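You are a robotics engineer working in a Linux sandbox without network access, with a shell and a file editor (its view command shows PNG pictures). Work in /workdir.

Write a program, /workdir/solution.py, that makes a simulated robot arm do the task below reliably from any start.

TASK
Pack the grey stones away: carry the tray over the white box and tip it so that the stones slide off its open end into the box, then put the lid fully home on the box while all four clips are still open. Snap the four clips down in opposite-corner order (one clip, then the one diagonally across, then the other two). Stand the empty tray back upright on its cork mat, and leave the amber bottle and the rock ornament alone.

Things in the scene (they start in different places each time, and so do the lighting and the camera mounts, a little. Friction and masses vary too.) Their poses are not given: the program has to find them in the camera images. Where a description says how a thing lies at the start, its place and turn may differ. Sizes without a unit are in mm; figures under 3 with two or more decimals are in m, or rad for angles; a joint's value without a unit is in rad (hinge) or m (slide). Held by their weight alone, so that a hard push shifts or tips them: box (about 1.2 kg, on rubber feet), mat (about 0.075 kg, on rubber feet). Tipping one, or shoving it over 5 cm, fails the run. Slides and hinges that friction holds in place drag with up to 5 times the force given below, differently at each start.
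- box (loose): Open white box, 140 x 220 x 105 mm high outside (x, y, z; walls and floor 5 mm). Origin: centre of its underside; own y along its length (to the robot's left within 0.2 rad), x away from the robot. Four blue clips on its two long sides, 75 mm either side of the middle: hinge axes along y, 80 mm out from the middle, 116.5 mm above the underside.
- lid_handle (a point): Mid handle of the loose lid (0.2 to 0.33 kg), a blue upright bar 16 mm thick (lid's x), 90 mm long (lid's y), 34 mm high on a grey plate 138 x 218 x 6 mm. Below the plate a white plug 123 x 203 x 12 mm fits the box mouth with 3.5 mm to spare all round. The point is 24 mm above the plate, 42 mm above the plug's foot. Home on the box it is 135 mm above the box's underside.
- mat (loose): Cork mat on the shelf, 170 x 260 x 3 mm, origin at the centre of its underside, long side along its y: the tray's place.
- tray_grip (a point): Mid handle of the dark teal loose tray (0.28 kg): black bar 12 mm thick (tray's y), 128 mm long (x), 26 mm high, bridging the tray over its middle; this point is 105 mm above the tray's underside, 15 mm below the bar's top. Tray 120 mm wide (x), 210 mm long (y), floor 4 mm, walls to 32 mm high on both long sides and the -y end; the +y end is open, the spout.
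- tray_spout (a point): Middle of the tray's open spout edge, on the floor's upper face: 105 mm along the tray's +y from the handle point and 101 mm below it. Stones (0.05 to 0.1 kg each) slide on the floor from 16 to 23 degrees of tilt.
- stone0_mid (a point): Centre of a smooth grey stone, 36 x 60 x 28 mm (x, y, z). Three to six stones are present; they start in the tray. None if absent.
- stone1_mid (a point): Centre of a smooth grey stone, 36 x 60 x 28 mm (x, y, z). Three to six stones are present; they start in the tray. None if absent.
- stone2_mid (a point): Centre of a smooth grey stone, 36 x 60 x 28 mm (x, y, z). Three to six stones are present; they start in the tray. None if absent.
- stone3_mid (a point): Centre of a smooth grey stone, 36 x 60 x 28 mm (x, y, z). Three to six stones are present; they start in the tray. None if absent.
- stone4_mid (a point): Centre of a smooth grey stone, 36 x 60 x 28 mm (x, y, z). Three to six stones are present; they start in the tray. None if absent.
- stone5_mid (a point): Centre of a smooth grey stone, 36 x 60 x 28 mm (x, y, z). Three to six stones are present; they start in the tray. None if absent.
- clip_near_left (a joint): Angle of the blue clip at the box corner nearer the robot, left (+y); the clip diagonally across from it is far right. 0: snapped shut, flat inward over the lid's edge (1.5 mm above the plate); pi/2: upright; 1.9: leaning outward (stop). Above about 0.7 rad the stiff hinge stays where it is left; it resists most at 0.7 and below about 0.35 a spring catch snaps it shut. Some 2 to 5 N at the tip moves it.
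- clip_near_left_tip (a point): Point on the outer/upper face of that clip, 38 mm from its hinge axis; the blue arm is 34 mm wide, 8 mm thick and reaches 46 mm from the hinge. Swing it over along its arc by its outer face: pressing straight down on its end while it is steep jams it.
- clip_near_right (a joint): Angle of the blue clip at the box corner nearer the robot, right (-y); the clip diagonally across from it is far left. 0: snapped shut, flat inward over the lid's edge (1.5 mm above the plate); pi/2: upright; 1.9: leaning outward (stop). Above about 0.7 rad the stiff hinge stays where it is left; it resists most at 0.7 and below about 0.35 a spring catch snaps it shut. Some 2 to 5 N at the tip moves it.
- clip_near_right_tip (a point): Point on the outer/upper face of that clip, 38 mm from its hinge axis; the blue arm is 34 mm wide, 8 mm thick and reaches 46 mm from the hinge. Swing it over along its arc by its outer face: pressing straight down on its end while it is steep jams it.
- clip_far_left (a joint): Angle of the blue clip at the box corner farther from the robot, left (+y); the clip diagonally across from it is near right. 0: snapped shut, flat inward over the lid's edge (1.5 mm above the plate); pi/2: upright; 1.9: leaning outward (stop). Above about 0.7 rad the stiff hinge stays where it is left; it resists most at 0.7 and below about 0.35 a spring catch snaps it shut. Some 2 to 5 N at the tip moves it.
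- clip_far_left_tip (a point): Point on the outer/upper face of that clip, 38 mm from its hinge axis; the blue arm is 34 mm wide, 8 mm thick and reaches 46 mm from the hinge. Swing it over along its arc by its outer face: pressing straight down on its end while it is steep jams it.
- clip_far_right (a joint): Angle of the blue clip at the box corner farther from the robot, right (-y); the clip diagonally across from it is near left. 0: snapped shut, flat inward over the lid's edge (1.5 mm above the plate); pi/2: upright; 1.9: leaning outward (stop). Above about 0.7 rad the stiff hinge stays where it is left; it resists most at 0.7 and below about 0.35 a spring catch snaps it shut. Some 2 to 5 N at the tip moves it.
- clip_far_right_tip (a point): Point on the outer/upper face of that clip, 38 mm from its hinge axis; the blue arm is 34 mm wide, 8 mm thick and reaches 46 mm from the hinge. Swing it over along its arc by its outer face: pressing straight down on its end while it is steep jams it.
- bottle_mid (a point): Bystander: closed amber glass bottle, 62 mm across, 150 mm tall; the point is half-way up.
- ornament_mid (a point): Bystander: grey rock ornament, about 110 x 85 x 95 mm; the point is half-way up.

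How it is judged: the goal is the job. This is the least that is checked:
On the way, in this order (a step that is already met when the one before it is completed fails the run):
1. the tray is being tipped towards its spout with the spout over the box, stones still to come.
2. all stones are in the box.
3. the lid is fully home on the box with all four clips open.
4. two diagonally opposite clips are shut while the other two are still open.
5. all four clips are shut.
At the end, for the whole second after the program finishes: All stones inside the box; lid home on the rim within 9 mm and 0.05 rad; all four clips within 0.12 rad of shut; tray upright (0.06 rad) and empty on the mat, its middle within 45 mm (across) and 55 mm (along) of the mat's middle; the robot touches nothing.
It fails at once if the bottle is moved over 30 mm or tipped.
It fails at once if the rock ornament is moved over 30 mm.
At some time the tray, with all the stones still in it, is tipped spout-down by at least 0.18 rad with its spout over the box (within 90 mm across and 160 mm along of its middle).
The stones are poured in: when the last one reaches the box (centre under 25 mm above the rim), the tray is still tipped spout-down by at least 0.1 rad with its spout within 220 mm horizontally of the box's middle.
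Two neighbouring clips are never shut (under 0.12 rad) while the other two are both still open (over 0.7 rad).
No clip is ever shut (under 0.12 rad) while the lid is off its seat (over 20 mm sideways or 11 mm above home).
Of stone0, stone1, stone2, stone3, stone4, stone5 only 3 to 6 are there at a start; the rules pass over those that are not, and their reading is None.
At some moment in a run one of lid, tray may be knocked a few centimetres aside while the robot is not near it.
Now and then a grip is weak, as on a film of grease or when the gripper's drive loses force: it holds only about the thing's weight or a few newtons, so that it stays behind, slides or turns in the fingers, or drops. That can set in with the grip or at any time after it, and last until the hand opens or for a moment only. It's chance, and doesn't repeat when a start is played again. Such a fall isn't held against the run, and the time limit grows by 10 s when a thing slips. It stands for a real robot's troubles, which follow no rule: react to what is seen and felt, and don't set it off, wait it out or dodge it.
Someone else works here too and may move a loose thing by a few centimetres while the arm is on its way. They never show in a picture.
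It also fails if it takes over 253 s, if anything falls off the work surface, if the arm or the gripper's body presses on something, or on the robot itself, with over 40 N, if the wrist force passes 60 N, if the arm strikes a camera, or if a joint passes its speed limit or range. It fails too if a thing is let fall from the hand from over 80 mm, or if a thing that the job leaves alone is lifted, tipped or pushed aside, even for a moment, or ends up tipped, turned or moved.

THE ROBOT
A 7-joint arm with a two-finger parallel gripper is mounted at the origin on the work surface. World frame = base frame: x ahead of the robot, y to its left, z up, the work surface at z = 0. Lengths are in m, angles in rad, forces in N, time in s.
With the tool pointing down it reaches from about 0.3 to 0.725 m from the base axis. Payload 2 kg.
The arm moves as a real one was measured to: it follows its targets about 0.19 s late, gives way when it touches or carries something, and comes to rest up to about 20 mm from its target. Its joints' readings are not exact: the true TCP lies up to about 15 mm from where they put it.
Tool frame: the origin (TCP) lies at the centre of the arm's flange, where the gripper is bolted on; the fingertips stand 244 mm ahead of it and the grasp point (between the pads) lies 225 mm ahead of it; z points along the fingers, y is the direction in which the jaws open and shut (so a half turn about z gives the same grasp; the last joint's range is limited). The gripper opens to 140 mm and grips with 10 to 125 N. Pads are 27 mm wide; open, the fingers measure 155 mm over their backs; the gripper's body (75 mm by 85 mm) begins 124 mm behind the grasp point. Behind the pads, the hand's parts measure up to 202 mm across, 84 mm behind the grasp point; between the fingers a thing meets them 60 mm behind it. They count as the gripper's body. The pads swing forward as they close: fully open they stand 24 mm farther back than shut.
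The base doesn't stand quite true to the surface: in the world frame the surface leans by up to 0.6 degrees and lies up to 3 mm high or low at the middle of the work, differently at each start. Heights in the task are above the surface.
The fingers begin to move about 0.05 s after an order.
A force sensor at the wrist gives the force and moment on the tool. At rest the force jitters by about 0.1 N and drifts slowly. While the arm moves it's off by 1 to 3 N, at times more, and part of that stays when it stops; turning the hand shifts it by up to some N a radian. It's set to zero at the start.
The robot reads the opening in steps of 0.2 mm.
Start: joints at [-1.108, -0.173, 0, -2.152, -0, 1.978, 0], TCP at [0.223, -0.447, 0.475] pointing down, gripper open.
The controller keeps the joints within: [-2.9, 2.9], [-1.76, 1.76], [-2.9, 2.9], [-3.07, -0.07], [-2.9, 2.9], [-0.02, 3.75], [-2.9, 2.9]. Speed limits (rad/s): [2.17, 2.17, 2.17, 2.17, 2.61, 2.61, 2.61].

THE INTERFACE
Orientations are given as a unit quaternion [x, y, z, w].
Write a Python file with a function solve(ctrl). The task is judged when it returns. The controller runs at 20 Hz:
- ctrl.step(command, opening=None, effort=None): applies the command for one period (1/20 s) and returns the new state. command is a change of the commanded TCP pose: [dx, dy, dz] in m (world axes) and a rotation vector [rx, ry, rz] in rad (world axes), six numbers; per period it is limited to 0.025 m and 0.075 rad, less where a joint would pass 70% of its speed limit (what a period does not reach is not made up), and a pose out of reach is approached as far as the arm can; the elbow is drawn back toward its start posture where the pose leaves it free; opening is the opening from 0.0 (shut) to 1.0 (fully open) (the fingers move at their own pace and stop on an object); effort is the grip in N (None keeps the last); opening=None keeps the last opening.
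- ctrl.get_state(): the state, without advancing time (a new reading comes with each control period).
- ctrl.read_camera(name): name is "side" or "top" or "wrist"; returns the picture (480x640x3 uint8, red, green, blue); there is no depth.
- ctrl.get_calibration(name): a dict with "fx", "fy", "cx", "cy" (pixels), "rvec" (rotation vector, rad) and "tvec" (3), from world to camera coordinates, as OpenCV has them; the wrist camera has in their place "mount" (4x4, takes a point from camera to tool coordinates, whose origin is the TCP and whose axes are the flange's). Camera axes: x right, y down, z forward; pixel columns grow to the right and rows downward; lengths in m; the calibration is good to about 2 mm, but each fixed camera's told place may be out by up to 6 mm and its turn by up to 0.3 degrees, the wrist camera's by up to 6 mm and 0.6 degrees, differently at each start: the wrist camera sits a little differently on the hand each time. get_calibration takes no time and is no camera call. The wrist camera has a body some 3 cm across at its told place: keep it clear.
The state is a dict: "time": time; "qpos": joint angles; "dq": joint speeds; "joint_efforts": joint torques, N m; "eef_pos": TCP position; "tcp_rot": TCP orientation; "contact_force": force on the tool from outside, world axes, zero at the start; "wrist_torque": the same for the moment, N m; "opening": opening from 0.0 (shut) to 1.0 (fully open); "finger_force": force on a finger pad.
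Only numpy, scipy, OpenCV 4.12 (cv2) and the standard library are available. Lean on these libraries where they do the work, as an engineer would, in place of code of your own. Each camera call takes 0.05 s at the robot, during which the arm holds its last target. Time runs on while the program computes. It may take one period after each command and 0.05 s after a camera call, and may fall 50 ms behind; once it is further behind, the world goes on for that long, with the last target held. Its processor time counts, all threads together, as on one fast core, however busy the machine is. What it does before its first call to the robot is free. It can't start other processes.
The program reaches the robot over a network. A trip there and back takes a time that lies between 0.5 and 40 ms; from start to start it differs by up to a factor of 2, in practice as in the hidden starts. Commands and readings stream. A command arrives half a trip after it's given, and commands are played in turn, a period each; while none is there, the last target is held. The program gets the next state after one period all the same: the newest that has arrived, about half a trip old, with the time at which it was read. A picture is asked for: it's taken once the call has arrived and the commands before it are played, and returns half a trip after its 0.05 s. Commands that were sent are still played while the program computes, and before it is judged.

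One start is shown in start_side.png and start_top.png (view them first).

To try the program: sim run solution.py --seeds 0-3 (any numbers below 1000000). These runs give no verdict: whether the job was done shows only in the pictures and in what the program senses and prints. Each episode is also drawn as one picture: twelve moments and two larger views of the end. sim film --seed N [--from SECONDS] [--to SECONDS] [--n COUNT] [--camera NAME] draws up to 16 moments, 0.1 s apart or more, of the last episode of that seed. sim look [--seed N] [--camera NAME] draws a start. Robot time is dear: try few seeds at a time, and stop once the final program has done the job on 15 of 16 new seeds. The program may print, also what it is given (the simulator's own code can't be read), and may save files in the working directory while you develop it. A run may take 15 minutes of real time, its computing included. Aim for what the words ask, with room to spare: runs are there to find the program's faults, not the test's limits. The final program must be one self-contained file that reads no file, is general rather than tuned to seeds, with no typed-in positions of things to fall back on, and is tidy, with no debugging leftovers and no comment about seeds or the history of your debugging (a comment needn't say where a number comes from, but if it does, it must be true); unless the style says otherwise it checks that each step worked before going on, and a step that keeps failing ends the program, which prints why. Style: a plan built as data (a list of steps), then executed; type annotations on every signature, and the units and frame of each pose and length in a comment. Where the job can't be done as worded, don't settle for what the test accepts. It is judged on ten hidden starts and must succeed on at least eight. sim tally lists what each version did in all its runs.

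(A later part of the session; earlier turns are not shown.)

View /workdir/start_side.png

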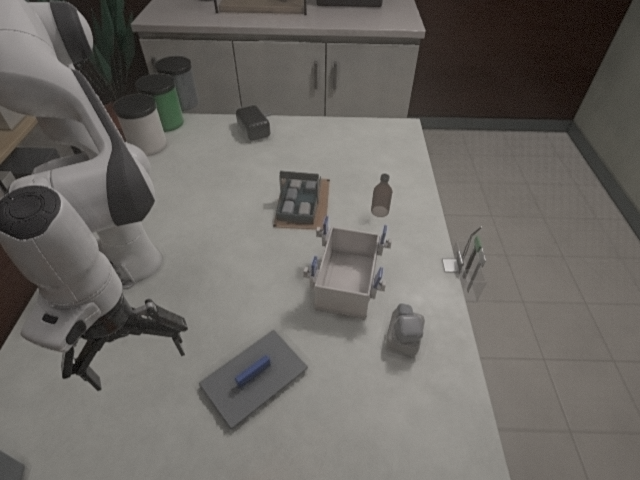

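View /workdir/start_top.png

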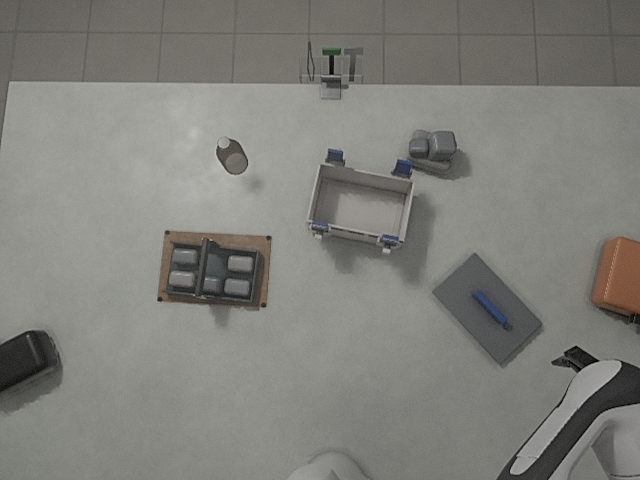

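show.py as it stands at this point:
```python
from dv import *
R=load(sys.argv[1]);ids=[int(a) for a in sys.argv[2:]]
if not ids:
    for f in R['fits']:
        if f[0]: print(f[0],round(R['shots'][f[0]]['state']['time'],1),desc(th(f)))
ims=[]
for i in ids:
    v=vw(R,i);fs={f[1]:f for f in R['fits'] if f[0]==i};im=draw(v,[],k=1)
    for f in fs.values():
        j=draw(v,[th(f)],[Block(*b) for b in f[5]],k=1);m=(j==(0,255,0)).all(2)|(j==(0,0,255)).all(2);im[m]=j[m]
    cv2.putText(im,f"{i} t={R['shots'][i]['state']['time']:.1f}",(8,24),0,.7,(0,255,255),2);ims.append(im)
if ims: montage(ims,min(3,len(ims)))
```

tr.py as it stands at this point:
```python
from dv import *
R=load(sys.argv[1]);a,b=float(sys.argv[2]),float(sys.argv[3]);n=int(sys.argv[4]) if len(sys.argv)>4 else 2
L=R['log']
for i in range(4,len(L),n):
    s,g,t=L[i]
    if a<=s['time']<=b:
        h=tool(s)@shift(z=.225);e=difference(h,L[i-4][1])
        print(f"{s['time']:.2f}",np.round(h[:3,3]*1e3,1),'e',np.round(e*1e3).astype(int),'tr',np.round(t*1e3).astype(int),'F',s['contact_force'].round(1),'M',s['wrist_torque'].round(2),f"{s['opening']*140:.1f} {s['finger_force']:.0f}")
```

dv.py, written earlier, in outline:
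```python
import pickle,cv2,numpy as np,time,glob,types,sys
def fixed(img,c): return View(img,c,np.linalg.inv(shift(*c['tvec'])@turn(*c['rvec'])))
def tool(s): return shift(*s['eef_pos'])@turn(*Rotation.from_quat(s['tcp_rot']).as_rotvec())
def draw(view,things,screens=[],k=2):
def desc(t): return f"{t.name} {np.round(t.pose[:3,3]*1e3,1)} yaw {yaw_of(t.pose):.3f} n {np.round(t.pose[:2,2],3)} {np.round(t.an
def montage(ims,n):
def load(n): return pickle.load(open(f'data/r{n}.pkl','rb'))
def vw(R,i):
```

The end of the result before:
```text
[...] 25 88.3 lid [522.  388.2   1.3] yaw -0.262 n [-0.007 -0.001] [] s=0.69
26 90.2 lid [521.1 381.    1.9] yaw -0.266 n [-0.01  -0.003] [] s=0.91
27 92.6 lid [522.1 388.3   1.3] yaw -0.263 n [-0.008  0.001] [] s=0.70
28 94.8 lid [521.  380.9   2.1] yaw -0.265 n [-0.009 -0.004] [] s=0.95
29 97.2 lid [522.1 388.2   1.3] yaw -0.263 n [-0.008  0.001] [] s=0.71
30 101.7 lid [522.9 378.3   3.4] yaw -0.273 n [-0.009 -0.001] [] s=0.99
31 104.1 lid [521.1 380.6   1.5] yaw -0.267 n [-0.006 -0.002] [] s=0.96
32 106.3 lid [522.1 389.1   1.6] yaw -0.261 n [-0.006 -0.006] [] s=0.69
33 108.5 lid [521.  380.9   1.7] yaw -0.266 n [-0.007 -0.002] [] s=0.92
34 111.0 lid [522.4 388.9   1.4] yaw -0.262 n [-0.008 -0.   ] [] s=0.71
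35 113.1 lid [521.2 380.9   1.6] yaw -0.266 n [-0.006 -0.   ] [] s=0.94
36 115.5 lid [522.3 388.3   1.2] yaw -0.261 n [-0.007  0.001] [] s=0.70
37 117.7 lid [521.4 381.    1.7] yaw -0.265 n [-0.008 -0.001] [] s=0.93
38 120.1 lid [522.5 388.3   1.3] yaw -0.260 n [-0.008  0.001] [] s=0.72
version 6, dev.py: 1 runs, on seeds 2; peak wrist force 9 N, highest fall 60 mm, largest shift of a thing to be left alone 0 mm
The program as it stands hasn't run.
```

```bash
cd /workdir; python3 show.py 2 1 4 12 14 17 18 20 24 25; python3 tr.py 2 51 71 6
```

View /workdir/m.png

```text
51.22 [512.5 386.7 235.1] e [-2  5  0 12  3  7] tr [ 2 -2  5 -2 -5  3] F [-1.   1.  -0.4] M [-0.09 -0.14  0.  ] 140.0 0
51.52 [513.8 387.3 235. ] e [0 1 0 6 2 1] tr [ 2 -3  5 -8 -6  2] F [-0.6  0.9 -0.1] M [-0.09 -0.15  0.01] 140.0 0
52.04 [515.2 385.6 234.8] e [ 1 -1  0 -4 -3  1] tr [ 2 -3  5 -9 -6  2] F [-0.7  0.8  0. ] M [-0.08 -0.14  0.  ] 140.0 0
52.34 [516.  384.7 234.8] e [ 2 -1  0 -6 -5  1] tr [ 2 -3  5 -9 -6  2] F [-0.9  0.8  0. ] M [-0.08 -0.13  0.01] 71.1 0
52.64 [516.8 383.9 234.5] e [  3  -2  -1 -11  -8   2] tr [ 1 -3  5 -6 -4  2] F [-0.9  1.   0. ] M [-0.07 -0.12  0.01] 70.0 0
52.94 [517.8 382.7 227.8] e [  4  -3  -2 -13 -11   2] tr [ 0 -2  4 -2 -1  1] F [-0.8  0.6  0.9] M [-0.06 -0.12  0.  ] 70.0 0
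53.24 [519.9 379.7 190.7] e [  5  -4  -8 -13 -12   2] tr [ 0 -2  4  0  0  1] F [-0.6  0.7  0.6] M [-0.06 -0.11  0.  ] 70.0 0
53.54 [520.8 374.9 137.2] e [  5  -5 -11 -13  -8   3] tr [-1 -1  4  1  1  1] F [-1.   0.9 -0.6] M [-0.08 -0.11  0.01] 70.0 0
53.84 [520.1 371.7 100.5] e [  3  -5  -7 -12  -5   5] tr [-1 -1  5  3  2  0] F [-0.6  0.8 -0.8] M [-0.08 -0.12  0.  ] 70.0 0
54.14 [518.9 373.4  94. ] e [ 1 -3 -2 -7 -3  2] tr [-2  2  7  8  4 -2] F [-1.   0.6  0.3] M [-0.07 -0.12  0.  ] 70.0 0
54.44 [517.1 376.   94. ] e [ 0  0 -2 -1  1 -2] tr [-3  3  8 10  4 -2] F [-0.5  0.5 -0. ] M [-0.08 -0.11  0.  ] 70.0 0
54.96 [515.6 379.5  95.2] e [-2  3  0 12  6 -4] tr [-2  3  9 10  3  0] F [-0.8  0.6  0. ] M [-0.09 -0.14 -0.01] 70.0 0
55.26 [511.5 380.8 100.9] e [-2  6  4 11  7  0] tr [-2 -1  8  3 -1  2] F [-1.1  0.8  0.2] M [-0.15 -0.12  0.01] 70.0 0
55.56 [511.6 376.3  99.3] e [-2  1  2  9  6 -4] tr [ 0 -3  6 -3 -4  2] F [-0.8  0.7 -0.1] M [-0.16 -0.13  0.  ] 70.0 0
55.86 [512.2 374.6  98.2] e [-2 -1  1  7  5 -6] tr [ 1 -3  5 -7 -7  4] F [-0.6  0.8  0.5] M [-0.15 -0.14  0.  ] 70.0 0
56.16 [512.2 375.1  87.6] e [-2  0  0  6  2 -4] tr [ 1 -3  5 -9 -8  6] F [-0.4  1.1  0.3] M [-0.13 -0.11  0.01] 70.0 0
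56.46 [513.  374.1  67.3] e [-1 -1 -3  0  1 -1] tr [  1  -3   5 -10  -8   7] F [-0.8  1.4 -0.5] M [-0.13 -0.12  0.01] 70.0 0
56.76 [513.3 374.1  50.3] e [ 0 -1 -2 -1  0 -1] tr [  1  -2   5 -10  -8   7] F [-1.3  0.1 -0.3] M [-0.13 -0.12  0.  ] 70.0 0
57.06 [513.2 374.2  45.7] e [-1 -1 -1 -2  0 -1] tr [ 2 -2  5 -9 -8  7] F [-0.7  0.5 -0.2] M [-0.12 -0.1  -0.  ] 70.0 0
57.52 [513.2 374.3  45.9] e [ 0 -1 -1 -3  0  0] tr [ 2 -1  6 -8 -8  7] F [-0.9  0.8 -0.3] M [-0.13 -0.11  0.01] 70.0 0
57.82 [514.6 375.2  63.7] e [ 1  0  4 -3 -2  0] tr [ 2 -1  7 -8 -8  7] F [-1.3  0.8 -0.2] M [-0.11 -0.12  0.  ] 70.0 0
58.12 [516.5 376.   94.2] e [ 3  1  7 -2 -6  0] tr [ 1 -2  7 -7 -7  7] F [-0.8  1.3  0.3] M [-0.12 -0.11  0.02] 70.0 0
58.42 [515.1 375.2 100.6] e [ 1  0  4 -4 -5  1] tr [ 0 -2  4 -7 -4  7] F [-0.4  0.5  0.2] M [-0.15 -0.12  0.01] 70.0 0
58.72 [511.3 380.6  94. ] e [-3  1 -1  1  2 10] tr [ 0 -1  3 -7 -3  5] F [-1.1  0.9 -0.1] M [-0.07 -0.1  -0.  ] 70.0 0
59.02 [513.1 382.1  91.9] e [-1  1 -2  2  3  8] tr [ 2 -2  4 -8 -4 -1] F [-0.7  0.9 -0.3] M [-0.09 -0.12  0.01] 70.0 0
59.52 [515.  381.3  93.5] e [ 1  0 -1  2  1  2] tr [ 2 -2  4 -8 -4 -3] F [-0.8  0.8 -0.1] M [-0.09 -0.12  0.  ] 70.0 0
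59.82 [515.2 380.9  93.7] e [ 1  0 -1  1  1  1] tr [ 2 -2  5 -8 -5 -4] F [-0.7  0.9 -0.1] M [-0.1  -0.13  0.01] 70.0 0
60.12 [515.8 380.2  94. ] e [ 1  0 -1  1  1  0] tr [ 1 -2  5 -8 -5 -4] F [-0.8  0.8  0. ] M [-0.1  -0.12  0.  ] 70.0 0
60.42 [515.5 379.7  85.3] e [ 0  0 -1  0  1  0] tr [ 1 -2  5 -8 -5 -4] F [-0.2  1.   0.9] M [-0.1  -0.13  0.01] 70.0 0
60.72 [514.5 379.   65.3] e [ 0 -1 -3 -1  2  0] tr [ 1 -2  5 -8 -5 -4] F [-0.9  1.2 -0.2] M [-0.09 -0.13  0.  ] 70.0 0
61.02 [514.4 379.2  48.1] e [-1 -1 -2 -1  2 -1] tr [ 1 -2  5 -8 -5 -4] F [-1.   0.7 -0.5] M [-0.1  -0.13  0.  ] 70.0 0
61.32 [514.6 379.5  44. ] e [ 0 -1 -1 -1  1 -1] tr [ 1 -2  5 -8 -6 -4] F [-0.6  0.7  0.1] M [-0.08 -0.11  0.  ] 70.0 0
61.76 [519.5 381.   48. ] e [  4   1   3   3 -13   0] tr [ 1 -2  5 -8 -6 -4] F [-0.6  1.1  0.1] M [-0.2  -0.23 -0.04] 13.7 67
62.12 [519.2 381.4  48.1] e [  4   1   3   3 -13   0] tr [ 1 -2  5 -8 -5 -4] F [-1.1  0.5  2.6] M [-0.25 -0.07 -0.  ] 13.2 81
62.42 [518.5 380.8  48.2] e [  3   1   3   1 -11   0] tr [-1 -2  4 -9  2 -4] F [-0.4  0.8 -0.6] M [ 0.08 -0.38  0.01] 13.2 80
62.72 [513.1 376.6  56.1] e [ -2  -3  -4 -11   6   0] tr [-1 -2  5 -8  3 -4] F [-1.1  0.7 -2.7] M [-0.04 -0.01 -0.01] 13.2 80
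63.02 [514.9 377.9  72.2] e [ 0 -2 -2 -9  2  0] tr [-1 -1  7 -3  1 -4] F [-0.8  1.1 -1.8] M [-0.07 -0.14  0.01] 12.8 84
63.38 [515.3 378.2  74. ] e [ 0 -2 -1 -8  0  0] tr [-1  0  8  1  1 -4] F [-0.7  1.1 -2.1] M [-0.08 -0.12  0.01] 12.8 84
63.68 [515.4 378.3  77.1] e [ 0 -2  0 -7  0  0] tr [-1  1  8  4  1 -4] F [-0.5  0.5 -2.9] M [-0.07 -0.13  0.  ] 12.8 84
63.98 [516.  379.4 109.3] e [ 1 -1  5 -6  2 -3] tr [-1  1  9  5  1 -4] F [-0.9  1.3 -3.1] M [-0.06 -0.15  0.01] 12.8 84
64.28 [515.7 379.9 168.1] e [ 1  0 11 -2  2 -5] tr [-1  1  9  5  1 -3] F [-0.3  1.3 -2.5] M [-0.07 -0.14  0.01] 12.8 84
64.58 [514.5 379.6 220. ] e [ 0  0 10  1  1 -6] tr [-1  1  9  5  1 -3] F [-1.1  1.3 -1.2] M [-0.09 -0.14  0.  ] 12.8 84
64.88 [514.6 379.9 240.4] e [ 0  0  3  1  0 -7] tr [-1  1  7  5  1 -1] F [-0.6  0.6 -1.5] M [-0.09 -0.15 -0.  ] 12.8 84
65.18 [514.  379.4 239.9] e [-1  0  0  0  2 -1] tr [-1  1  6  5  1  2] F [-0.9  1.2 -2. ] M [-0.07 -0.17  0.  ] 12.8 84
65.48 [511.9 362.5 235.5] e [ 0 -1 -4 -2  9  6] tr [-1  0  6  5  0  2] F [-1.4  1.8 -2.8] M [ 0.06 -0.17  0.  ] 12.8 84
65.78 [507.  307.  237.9] e [ 4 -8 -2 -3 12  5] tr [-1  0  7  5 -1  2] F [ 0.   2.2 -2. ] M [-0.02 -0.2   0.01] 12.8 84
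66.08 [493.1 236.3 240. ] e [  3 -10   0   4  18   1] tr [-1  0  7  5 -1  2] F [-0.6  0.5 -3.1] M [-0.14 -0.18  0.  ] 12.8 84
66.38 [478.8 176.7 240.1] e [ 0 -8  0  6 16 -1] tr [-2  0  7  5 -2  2] F [-0.9 -0.  -2. ] M [-0.23 -0.16  0.01] 12.8 84
66.68 [469.5 151.8 239.6] e [-3 -1  0  9 12 -2] tr [-1  0  7  2 -7  3] F [-0.9  0.7 -2.7] M [-0.19 -0.12  0.02] 12.8 84
67.32 [469.4 150.1 238.9] e [-3  2 -1  8  4  1] tr [  1   0   7  -3 -12   3] F [-0.8  0.9 -2.4] M [-0.09 -0.14  0.01] 12.8 84
67.62 [470.9 148.6 239. ] e [-1  1 -1  6  1  1] tr [  2  -1   7  -6 -13   3] F [-1.4  0.7 -2.1] M [-0.07 -0.06  0.01] 12.8 84
67.92 [489.4 137.4 238.1] e [ 2 -2  0  2 -4  2] tr [  3  -1   7  -7 -13   3] F [-0.9  1.8 -2.1] M [-0.04 -0.04  0.01] 12.8 84
68.22 [529.1 113.4 235.1] e [ 4 -4  0 -1 -7  2] tr [  3  -1   7  -7 -13   3] F [-0.   0.8 -2. ] M [-0.08 -0.09  0.01] 12.8 84
68.52 [570.7  90.3 229.8] e [  5  -4  -2  -3 -12   0] tr [  3  -1   7  -7 -11   3] F [-0.1  0.2 -2.3] M [-0.14 -0.22  0.  ] 12.8 84
68.82 [586.6  81.4 227.7] e [ 2 -2 -3 -7 -1 -1] tr [ 3 -1  8 -5 -9  3] F [-0.4  0.8 -2.5] M [-0.13 -0.19  0.  ] 12.8 84
69.12 [587.4  82.4 227.2] e [ 1  0 -2 -4  0  0] tr [ 2  0  9 -2 -9  3] F [-0.7  0.7 -1.7] M [-0.1  -0.12 -0.  ] 12.8 84
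69.42 [586.   82.6 217. ] e [ 0  0  0 -3  3  0] tr [ 2  0  9 -1 -9  3] F [-1.2  0.9 -2.5] M [-0.11 -0.13  0.01] 12.8 84
69.72 [586.1  82.6 214.7] e [ 0  0 -1 -1  3  0] tr [  2   0   9  -1 -11   3] F [-1.5  0.8 -1.9] M [-0.12 -0.12  0.  ] 12.8 84
70.02 [586.2  82.8 208.6] e [ 0  0 -1  0  0  0] tr [  2   0   9  -1 -11   3] F [-1.1  0.8 -1.8] M [-0.12 -0.11  0.01] 12.8 84
70.32 [586.3  83.1 198.5] e [ 0  1  1  0 -1  1] tr [  2   0   9  -1 -11   3] F [-1.5  0.4  5.6] M [-0.67  0.72  0.01] 12.8 85
70.62 [586.3  83.  198.5] e [ 0  0  9  1 -1  0] tr [  2   0   9  -1 -11   3] F [-1.1  0.7  6.5] M [-0.52  0.67  0.  ] 12.8 85
70.92 [586.3  83.1 198.5] e [ 0  1  9  2 -1  0] tr [  2   0   5  -1 -11   3] F [-1.2 -0.2  6.8] M [-0.81  0.73  0.04] 12.8 85
```

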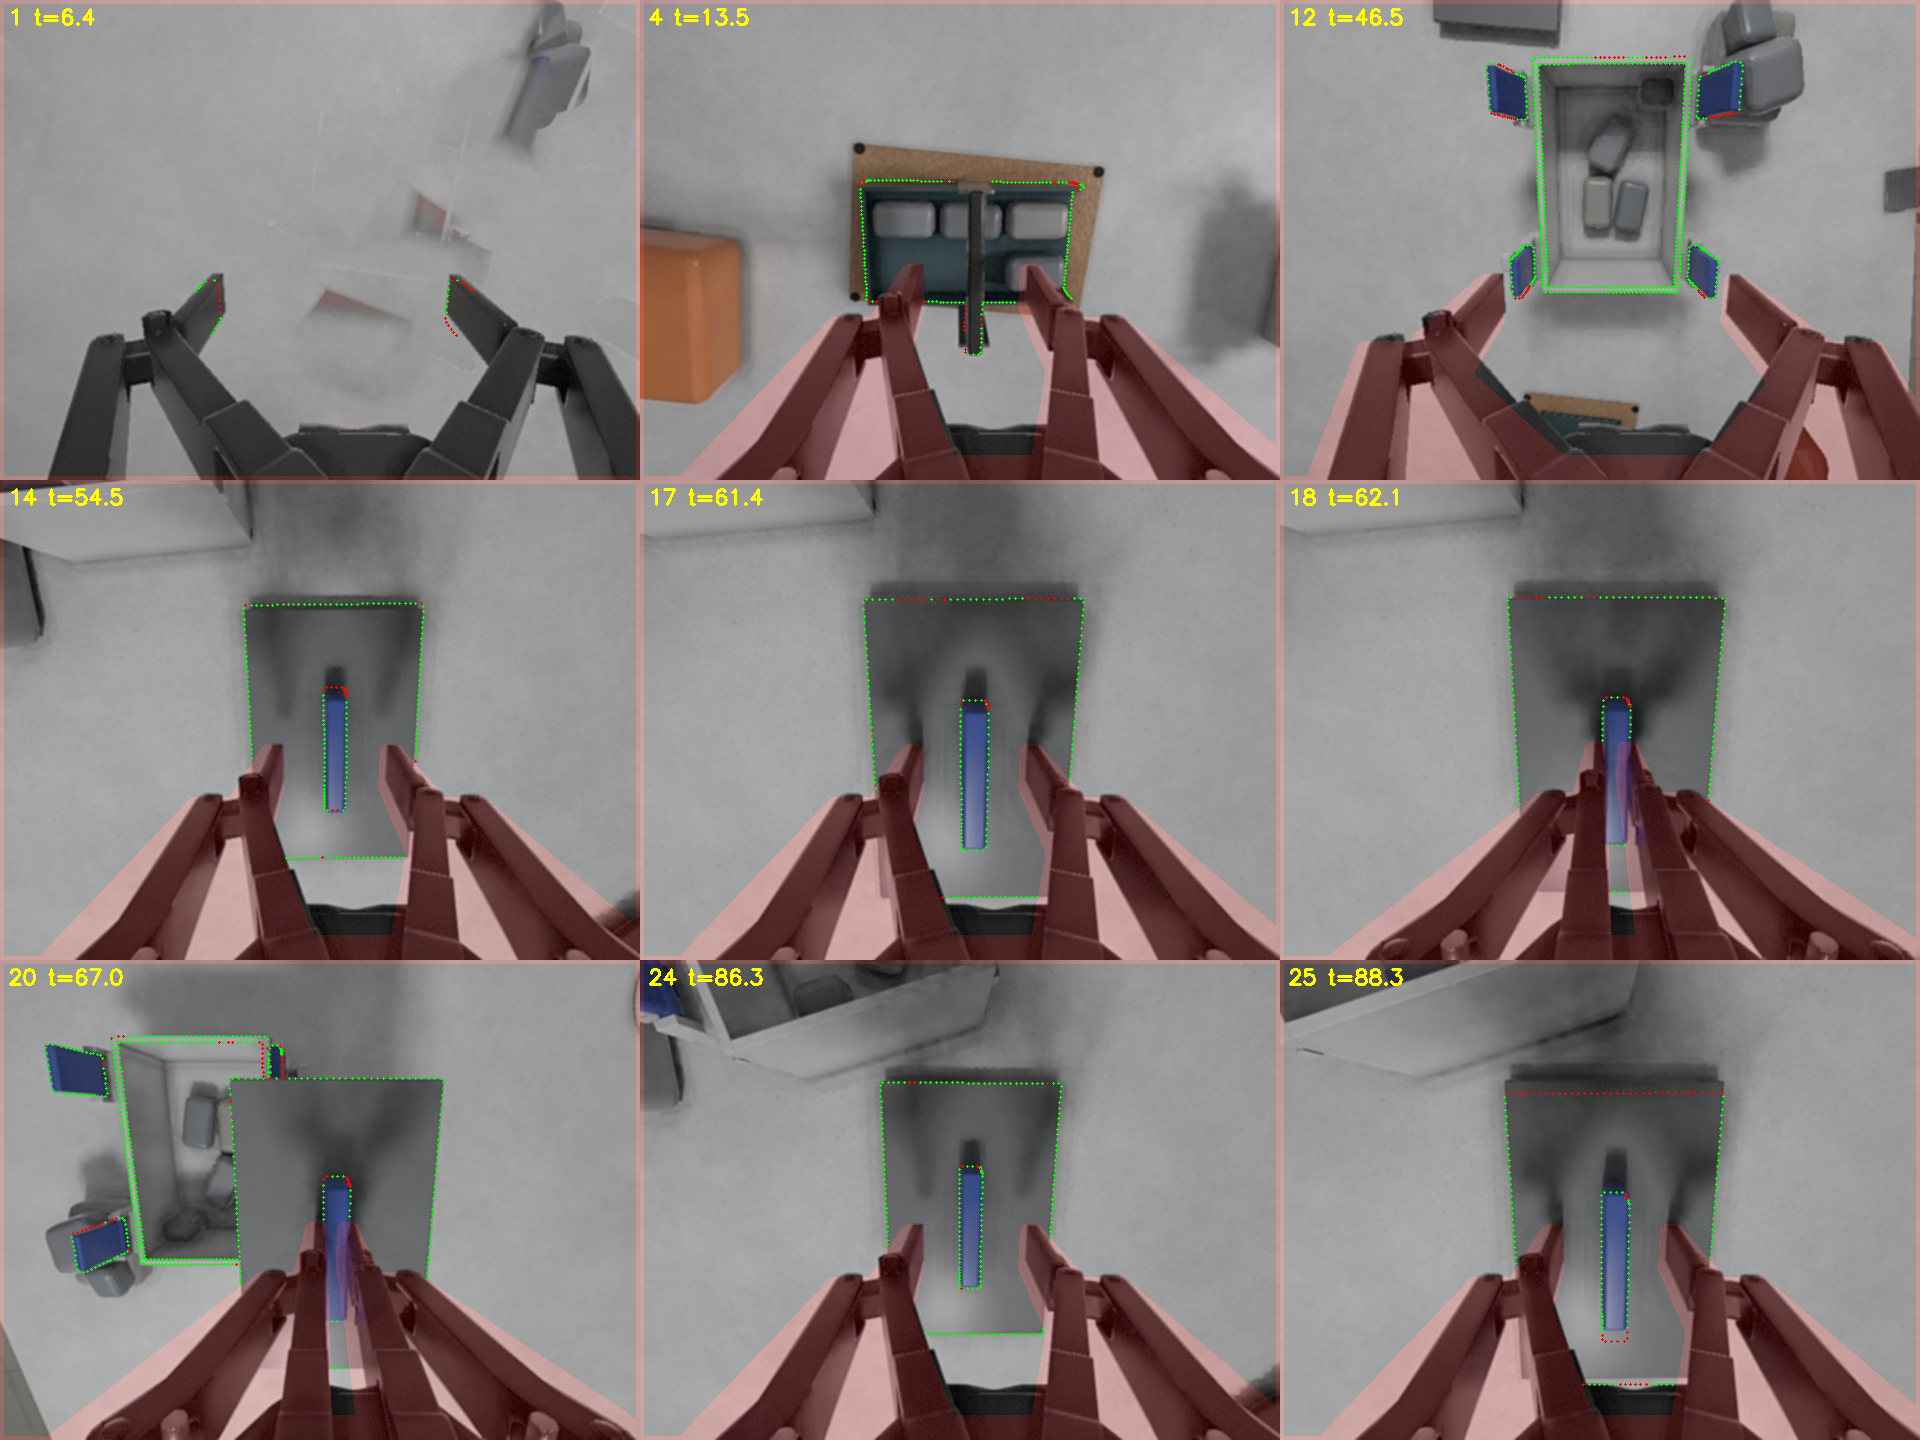

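```bash
cd /workdir; cat > a8.py <<'E'
from dv import *
def pads(a):
    w,t,tilt,skew=.027+a[0]*.01,.007+a[1]*.01,a[2]*.1,a[3]*.01
    P=[]
    for s in(-1,1):
        F=shift(s*skew,s*.07,.22)@turn(x=s*tilt)
        P+=[Block(F@shift(0,s*t/2,-.018),np.array([w,t,.036])/2,'dark'),Block(F@shift(0,s*t/2,-.056),np.array([w,t,.04])/2,None)]
    return P
out=[];ims=[]
for i in range(14):
    d=pickle.load(open(f'data/s{i}.pkl','rb'));w=View(d['img']['wrist'],d['cal']['wrist'],d['cal']['wrist']['mount'])
    p=Thing('pads',pads,shift(),np.zeros(4));p=search(p,[w],[],.01,0)
    for _ in range(3): p=refine(p,[w],[],(.005,.005,.005,.005,.005,.006))
    print(desc(p),np.round((transform(p.pose,np.array([0,0,.22]))-[0,0,.22])*1e3,1));out.append(np.r_[(transform(p.pose,np.array([0,0,.22]))-[0,0,.22])*1e3,p.angles,difference(p.pose,shift())[3:]]);ims.append(draw(w,[p],k=6)[250*6:370*6,170*6:490*6])
print(np.mean(out,0),np.median(out,0),np.std(out,0));montage(ims[2:4],1)
def tray(a):
    W,L,bl,H=.12+a[0]*.03,.21+a[1]*.03,.128+a[2]*.03,.032
    parts = [block((0, .105-L/2, 0.002), (W,L, 0.004), "teal"),block((0, .107-L, 0.016), (W, 0.004, 0.032), "teal"),block((0, 0, 0.107), (bl, 0.012, 0.026), "teal")]
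    for side in (-1, 1):
        parts.append(block((side *(W/2-.002), .105-L/2, 0.016), (0.004,L, 0.032), "teal"));parts.append(block((side * 0.062, 0, 0.060), (0.004, 0.028, 0.110), None))
    return parts
for n,ids in((0,(3,4,5)),(1,(3,4,5)),(2,(3,4,5,11))):
    R=load(n);F={(f[0],f[1]):f for f in R['fits']}
    for i in ids:
        v=vw(R,i);t=th(F[i,'tray']);m=[th(f) for f in R['fits'] if f[1]=='mat' and f[0]>0][0];m=refine(search(m,[v],t.blocks(),.01,.05,.01),[v],t.blocks(),NEAR_HAND)
        P=shift(*t.pose[:2,3],m.pose[2,3]+.003)@turn(z=yaw_of(t.pose));t2=t._replace(model=tray,angles=np.zeros(3),pose=P)
        t2=refine(t2,[v],[],(.01,.01,1e-4,.003,.003,.1));print(n,i,'mat z',round(m.pose[2,3]*1e3,1),round(m.support,2),'tray z',round(t.pose[2,3]*1e3,1),np.round(t2.angles*30,1),round(t2.support,2))
E
python3 a8.py
```

View /workdir/m.png

```text
pads [ 5.  -2.5 -3.7] yaw 0.001 n [0.001 0.   ] [-0.    0.17  0.1  -0.09] s=0.59 [ 5.2 -2.4 -3.7]
pads [ 1.8  2.5 -4.1] yaw 0.001 n [-0.001  0.   ] [-0.    0.17  0.02  0.02] s=0.63 [ 1.6  2.6 -4.1]
pads [ 7.6 -2.  -2.4] yaw 0.006 n [-0.    -0.003] [ 0.    0.36  0.16 -0.37] s=0.66 [ 7.6 -2.6 -2.4]
pads [ 1.7 -0.9 -4.7] yaw 0.002 n [-0.    -0.001] [-0.    0.23  0.06 -0.17] s=0.59 [ 1.6 -1.  -4.7]
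pads [-0.4 -1.1  1.9] yaw 0.001 n [ 0. -0.] [ 0.    0.03  0.05 -0.08] s=0.57 [-0.3 -1.2  1.9]
pads [-2.5 -2.8  0.1] yaw 0.002 n [0. 0.] [-0.    0.06  0.08 -0.23] s=0.61 [-2.5 -2.8  0.1]
pads [ 0.4 -2.8 -6.3] yaw 0.000 n [-0.001 -0.   ] [0.   0.39 0.11 0.06] s=0.61 [ 0.3 -2.9 -6.3]
pads [ 2.9  0.  -4.1] yaw 0.002 n [ 0. -0.] [ 0.    0.21  0.11 -0.23] s=0.61 [ 2.9 -0.1 -4.1]
pads [ 0.3  0.8 -4. ] yaw 0.001 n [-0.001 -0.003] [-0.    0.08 -0.15 -0.05] s=0.57 [ 0.1  0.2 -4. ]
pads [-0.5 -3.7 -3.6] yaw 0.000 n [-0.001 -0.   ] [0.   0.26 0.02 0.01] s=0.61 [-0.8 -3.8 -3.6]
pads [3.4 2.7 1.1] yaw 0.001 n [-0.  0.] [0.   0.21 0.09 0.06] s=0.70 [3.3 2.8 1.1]
pads [ 3.8 -3.6 -1.1] yaw 0.002 n [-0.001 -0.001] [-0.    0.04  0.   -0.06] s=0.59 [ 3.7 -3.8 -1.1]
pads [-2.3 -0.4 -5.9] yaw 0.000 n [-0. -0.] [-0.    0.22  0.03  0.01] s=0.61 [-2.4 -0.4 -5.9]
pads [ 0.  -4.5 -4.5] yaw 0.000 n [-0.001 -0.001] [ 0.    0.4   0.09 -0.03] s=0.62 [-0.2 -4.7 -4.5]
[ 1.4343 -1.4456 -2.9644  0.      0.2029  0.0544 -0.0805  0.0006 -0.0003  0.0013] [ 0.938  -1.8295 -3.8825  0.      0.2111  0.0682 -0.0521  0.0004 -0.0004  0.0008] [2.7439 2.2082 2.4369 0.     0.1178 0.0713 0.1206 0.001  0.0005 0.0014]
0 3 mat z 6.0 0.91 tray z 0.6 [ 0.  -3.5  0. ] 0.86
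0 4 mat z 5.7 0.92 tray z 2.9 [ 0.  -4.5  0. ] 0.89
0 5 mat z 5.8 0.93 tray z 10.5 [-0.2  3.6  0. ] 0.79
1 3 mat z 6.2 0.86 tray z 9.1 [-0.8  1.   0. ] 0.94
1 4 mat z 5.2 0.88 tray z 3.7 [-0.6  2.9  0. ] 0.86
1 5 mat z 5.5 0.95 tray z 10.5 [-1.   2.1  0. ] 0.88
2 3 mat z -4.1 0.88 tray z 0.8 [0.7 0.7 0. ] 0.88
2 4 mat z -4.0 0.89 tray z 0.7 [0.3 1.3 0. ] 0.82
2 5 mat z -4.0 0.95 tray z 0.3 [-0.1  2.5  0. ] 0.86
2 11 mat z -4.6 0.92 tray z -6.1 [-0.7  0.9  0. ] 0.93
```

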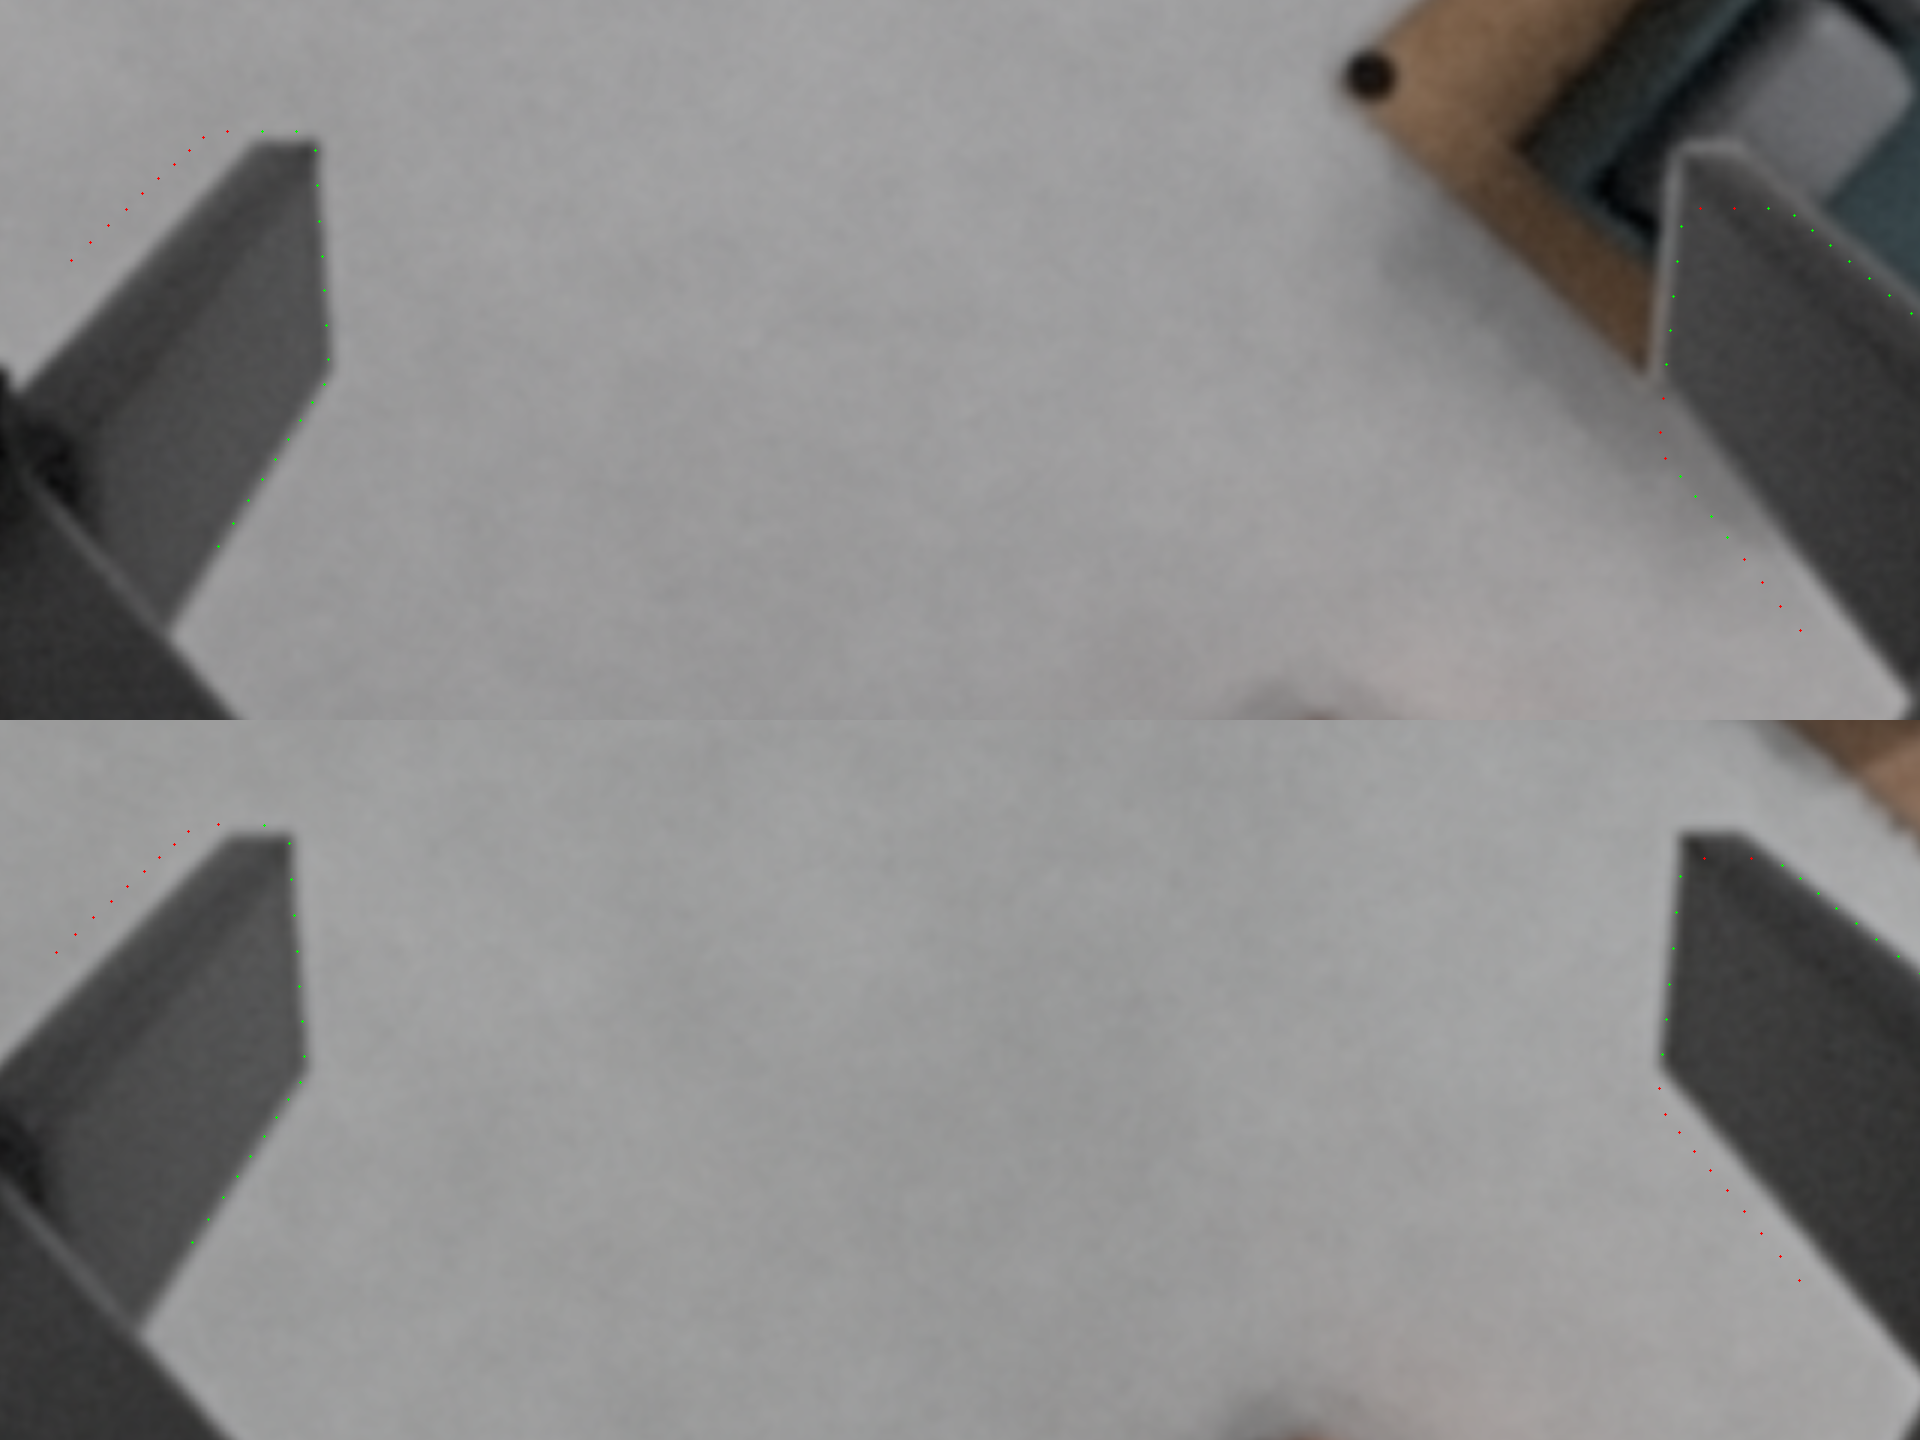

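```bash
cd /workdir; cat > a8.py <<'E'
from dv import *
def mk(w,t,tilt,g):
  def pads(a):
    P=[]
    for s in(-1,1):
        F=shift(0,s*g/2,.22)@turn(x=s*tilt)
        P+=[Block(F@shift(0,s*t/2,-.018),np.array([w,t,.036])/2,'dark'),Block(F@shift(0,s*t/2,-.056),np.array([w,t,.04])/2,None)]
    return P
  return pads
V=[]
for i in range(14):
    d=pickle.load(open(f'data/s{i}.pkl','rb'));V.append(View(d['img']['wrist'],d['cal']['wrist'],d['cal']['wrist']['mount']))
P0=[refine(search(Thing('pads',mk(.026,.0063,0,.1422),shift()),[w],[],.01,0,.005),[w],[],(.005,.005,.005,.002,.002,.006)) for w in V]
for w_,t,tilt in itertools.product((.0255,.026,.027),(.006,.0068),(-.02,0,.02)):
    out=[]
    for w,p in zip(V,P0):
        p=refine(p._replace(model=mk(w_,t,tilt,.1422)),[w],[],(.005,.005,.005,.002,.002,.006));o,ok=match_edges(outline(p.blocks(),w,[],.002),w,3)
        out.append(np.r_[(transform(p.pose,np.array([0,0,.22]))-[0,0,.22])*1e3,yaw_of(p.pose),p.support,np.mean(np.minimum(abs(o[ok]),2))])
    print(w_,t,tilt,np.mean(out,0),np.std(out,0)[:4])
def mt(bl,top):
  def tray(a):
    p=tray_model(a);p[2]=block((0,0,top-.013),(bl,.012,.026),'teal');return p
  return tray
for n,ids in((0,(3,4,5)),(1,(3,4,5)),(2,(3,4,5,11))):
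    R=load(n);F={(f[0],f[1]):f for f in R['fits']};z0={0:8.8,1:8.6,2:-1.2}[n]
    for i in ids:
        v=vw(R,i);t=th(F[i,'tray']);t.pose[2,3]=z0/1e3
        print(n,i,[(float(round(f.pose[2,3]*1e3-z0,1)),round(f.support,2)) for f in [refine(t._replace(model=mt(bl,top)),[v],[],NEAR_HAND) for bl,top in((.128,.12),(.124,.12),(.120,.12),(.1,.12))]])
E
python3 a8.py
```

```text
0.0255 0.006 -0.02 [ 2.0866 -1.5927  0.5027  0.0023  0.978   0.4229] [2.4777 2.2149 2.5272 0.0048]
0.0255 0.006 0 [ 2.4199 -1.6211  0.6829  0.0024  0.9794  0.3888] [2.4925 2.221  2.5454 0.005 ]
0.0255 0.006 0.02 [ 2.753  -1.631   0.8438  0.0026  0.9863  0.4497] [2.5109 2.231  2.5574 0.005 ]
0.0255 0.0068 -0.02 [ 2.3877 -1.6342  0.6555  0.002   0.9409  0.367 ] [2.4348 2.2247 2.5088 0.0045]
0.0255 0.0068 0 [ 2.7567 -1.6599  0.852   0.002   0.9478  0.2976] [2.4586 2.2302 2.5244 0.0048]
0.0255 0.0068 0.02 [ 3.137  -1.6639  0.9413  0.0018  0.9588  0.3897] [2.4687 2.2321 2.5424 0.0049]
0.026 0.006 -0.02 [ 2.1382 -1.583   0.4146  0.0021  0.9574  0.4291] [2.4563 2.2225 2.5099 0.0046]
0.026 0.006 0 [ 2.4884 -1.6177  0.5731  0.0022  0.9602  0.3152] [2.468  2.2262 2.5186 0.005 ]
0.026 0.006 0.02 [ 2.8362 -1.6425  0.7551  0.0023  0.9725  0.3578] [2.4906 2.2326 2.5339 0.0051]
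0.026 0.0068 -0.02 [ 2.453  -1.6326  0.5589  0.0015  0.9299  0.4677] [2.3879 2.2297 2.4875 0.0043]
0.026 0.0068 0 [ 2.7973 -1.6653  0.7416  0.0017  0.9258  0.3917] [2.4267 2.2313 2.4931 0.0047]
0.026 0.0068 0.02 [ 3.177  -1.6782  0.8948  0.0016  0.9258  0.4183] [2.4545 2.2364 2.5141 0.0048]
0.027 0.006 -0.02 [ 2.2766 -1.5735  0.4379  0.0017  0.918   0.5965] [2.1956 2.2141 2.5227 0.0048]
0.027 0.006 0 [ 2.591  -1.6121  0.4813  0.0012  0.922   0.5082] [2.4095 2.23   2.5121 0.0046]
0.027 0.006 0.02 [ 2.9672 -1.6425  0.6016  0.0014  0.9312  0.4522] [2.4472 2.2398 2.4872 0.0049]
0.027 0.0068 -0.02 [ 2.7854 -1.623   0.5483  0.0011  0.8757  0.7265] [2.2335 2.2313 2.5022 0.0047]
0.027 0.0068 0 [ 3.0477 -1.6472  0.6638  0.0009  0.918   0.6479] [2.3927 2.2419 2.474  0.0047]
0.027 0.0068 0.02 [ 3.318  -1.6695  0.7577  0.0011  0.9299  0.6224] [2.4222 2.2412 2.4691 0.0048]
0 3 [(-7.8, 0.93), (-8.0, 0.92), (-8.0, 0.92), (-8.1, 0.92)]
0 4 [(-5.5, 0.96), (-5.8, 0.94), (-5.7, 0.94), (-5.6, 0.94)]
0 5 [(1.7, 0.89), (1.6, 0.9), (1.8, 0.89), (1.8, 0.88)]
1 3 [(0.5, 0.93), (0.7, 0.94), (0.9, 0.93), (0.7, 0.94)]
1 4 [(-4.7, 0.93), (-4.6, 0.93), (-4.6, 0.93), (-4.5, 0.92)]
1 5 [(2.0, 0.86), (2.0, 0.86), (1.9, 0.88), (2.7, 0.9)]
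2 3 [(2.0, 0.88), (2.2, 0.88), (2.3, 0.88), (2.2, 0.89)]
2 4 [(1.8, 0.83), (1.8, 0.82), (1.7, 0.8), (1.6, 0.8)]
2 5 [(1.6, 0.85), (1.5, 0.87), (2.3, 0.88), (2.2, 0.9)]
2 11 [(-0.4, 0.93), (-0.0, 0.94), (-0.0, 0.93), (-0.2, 0.94)]
```

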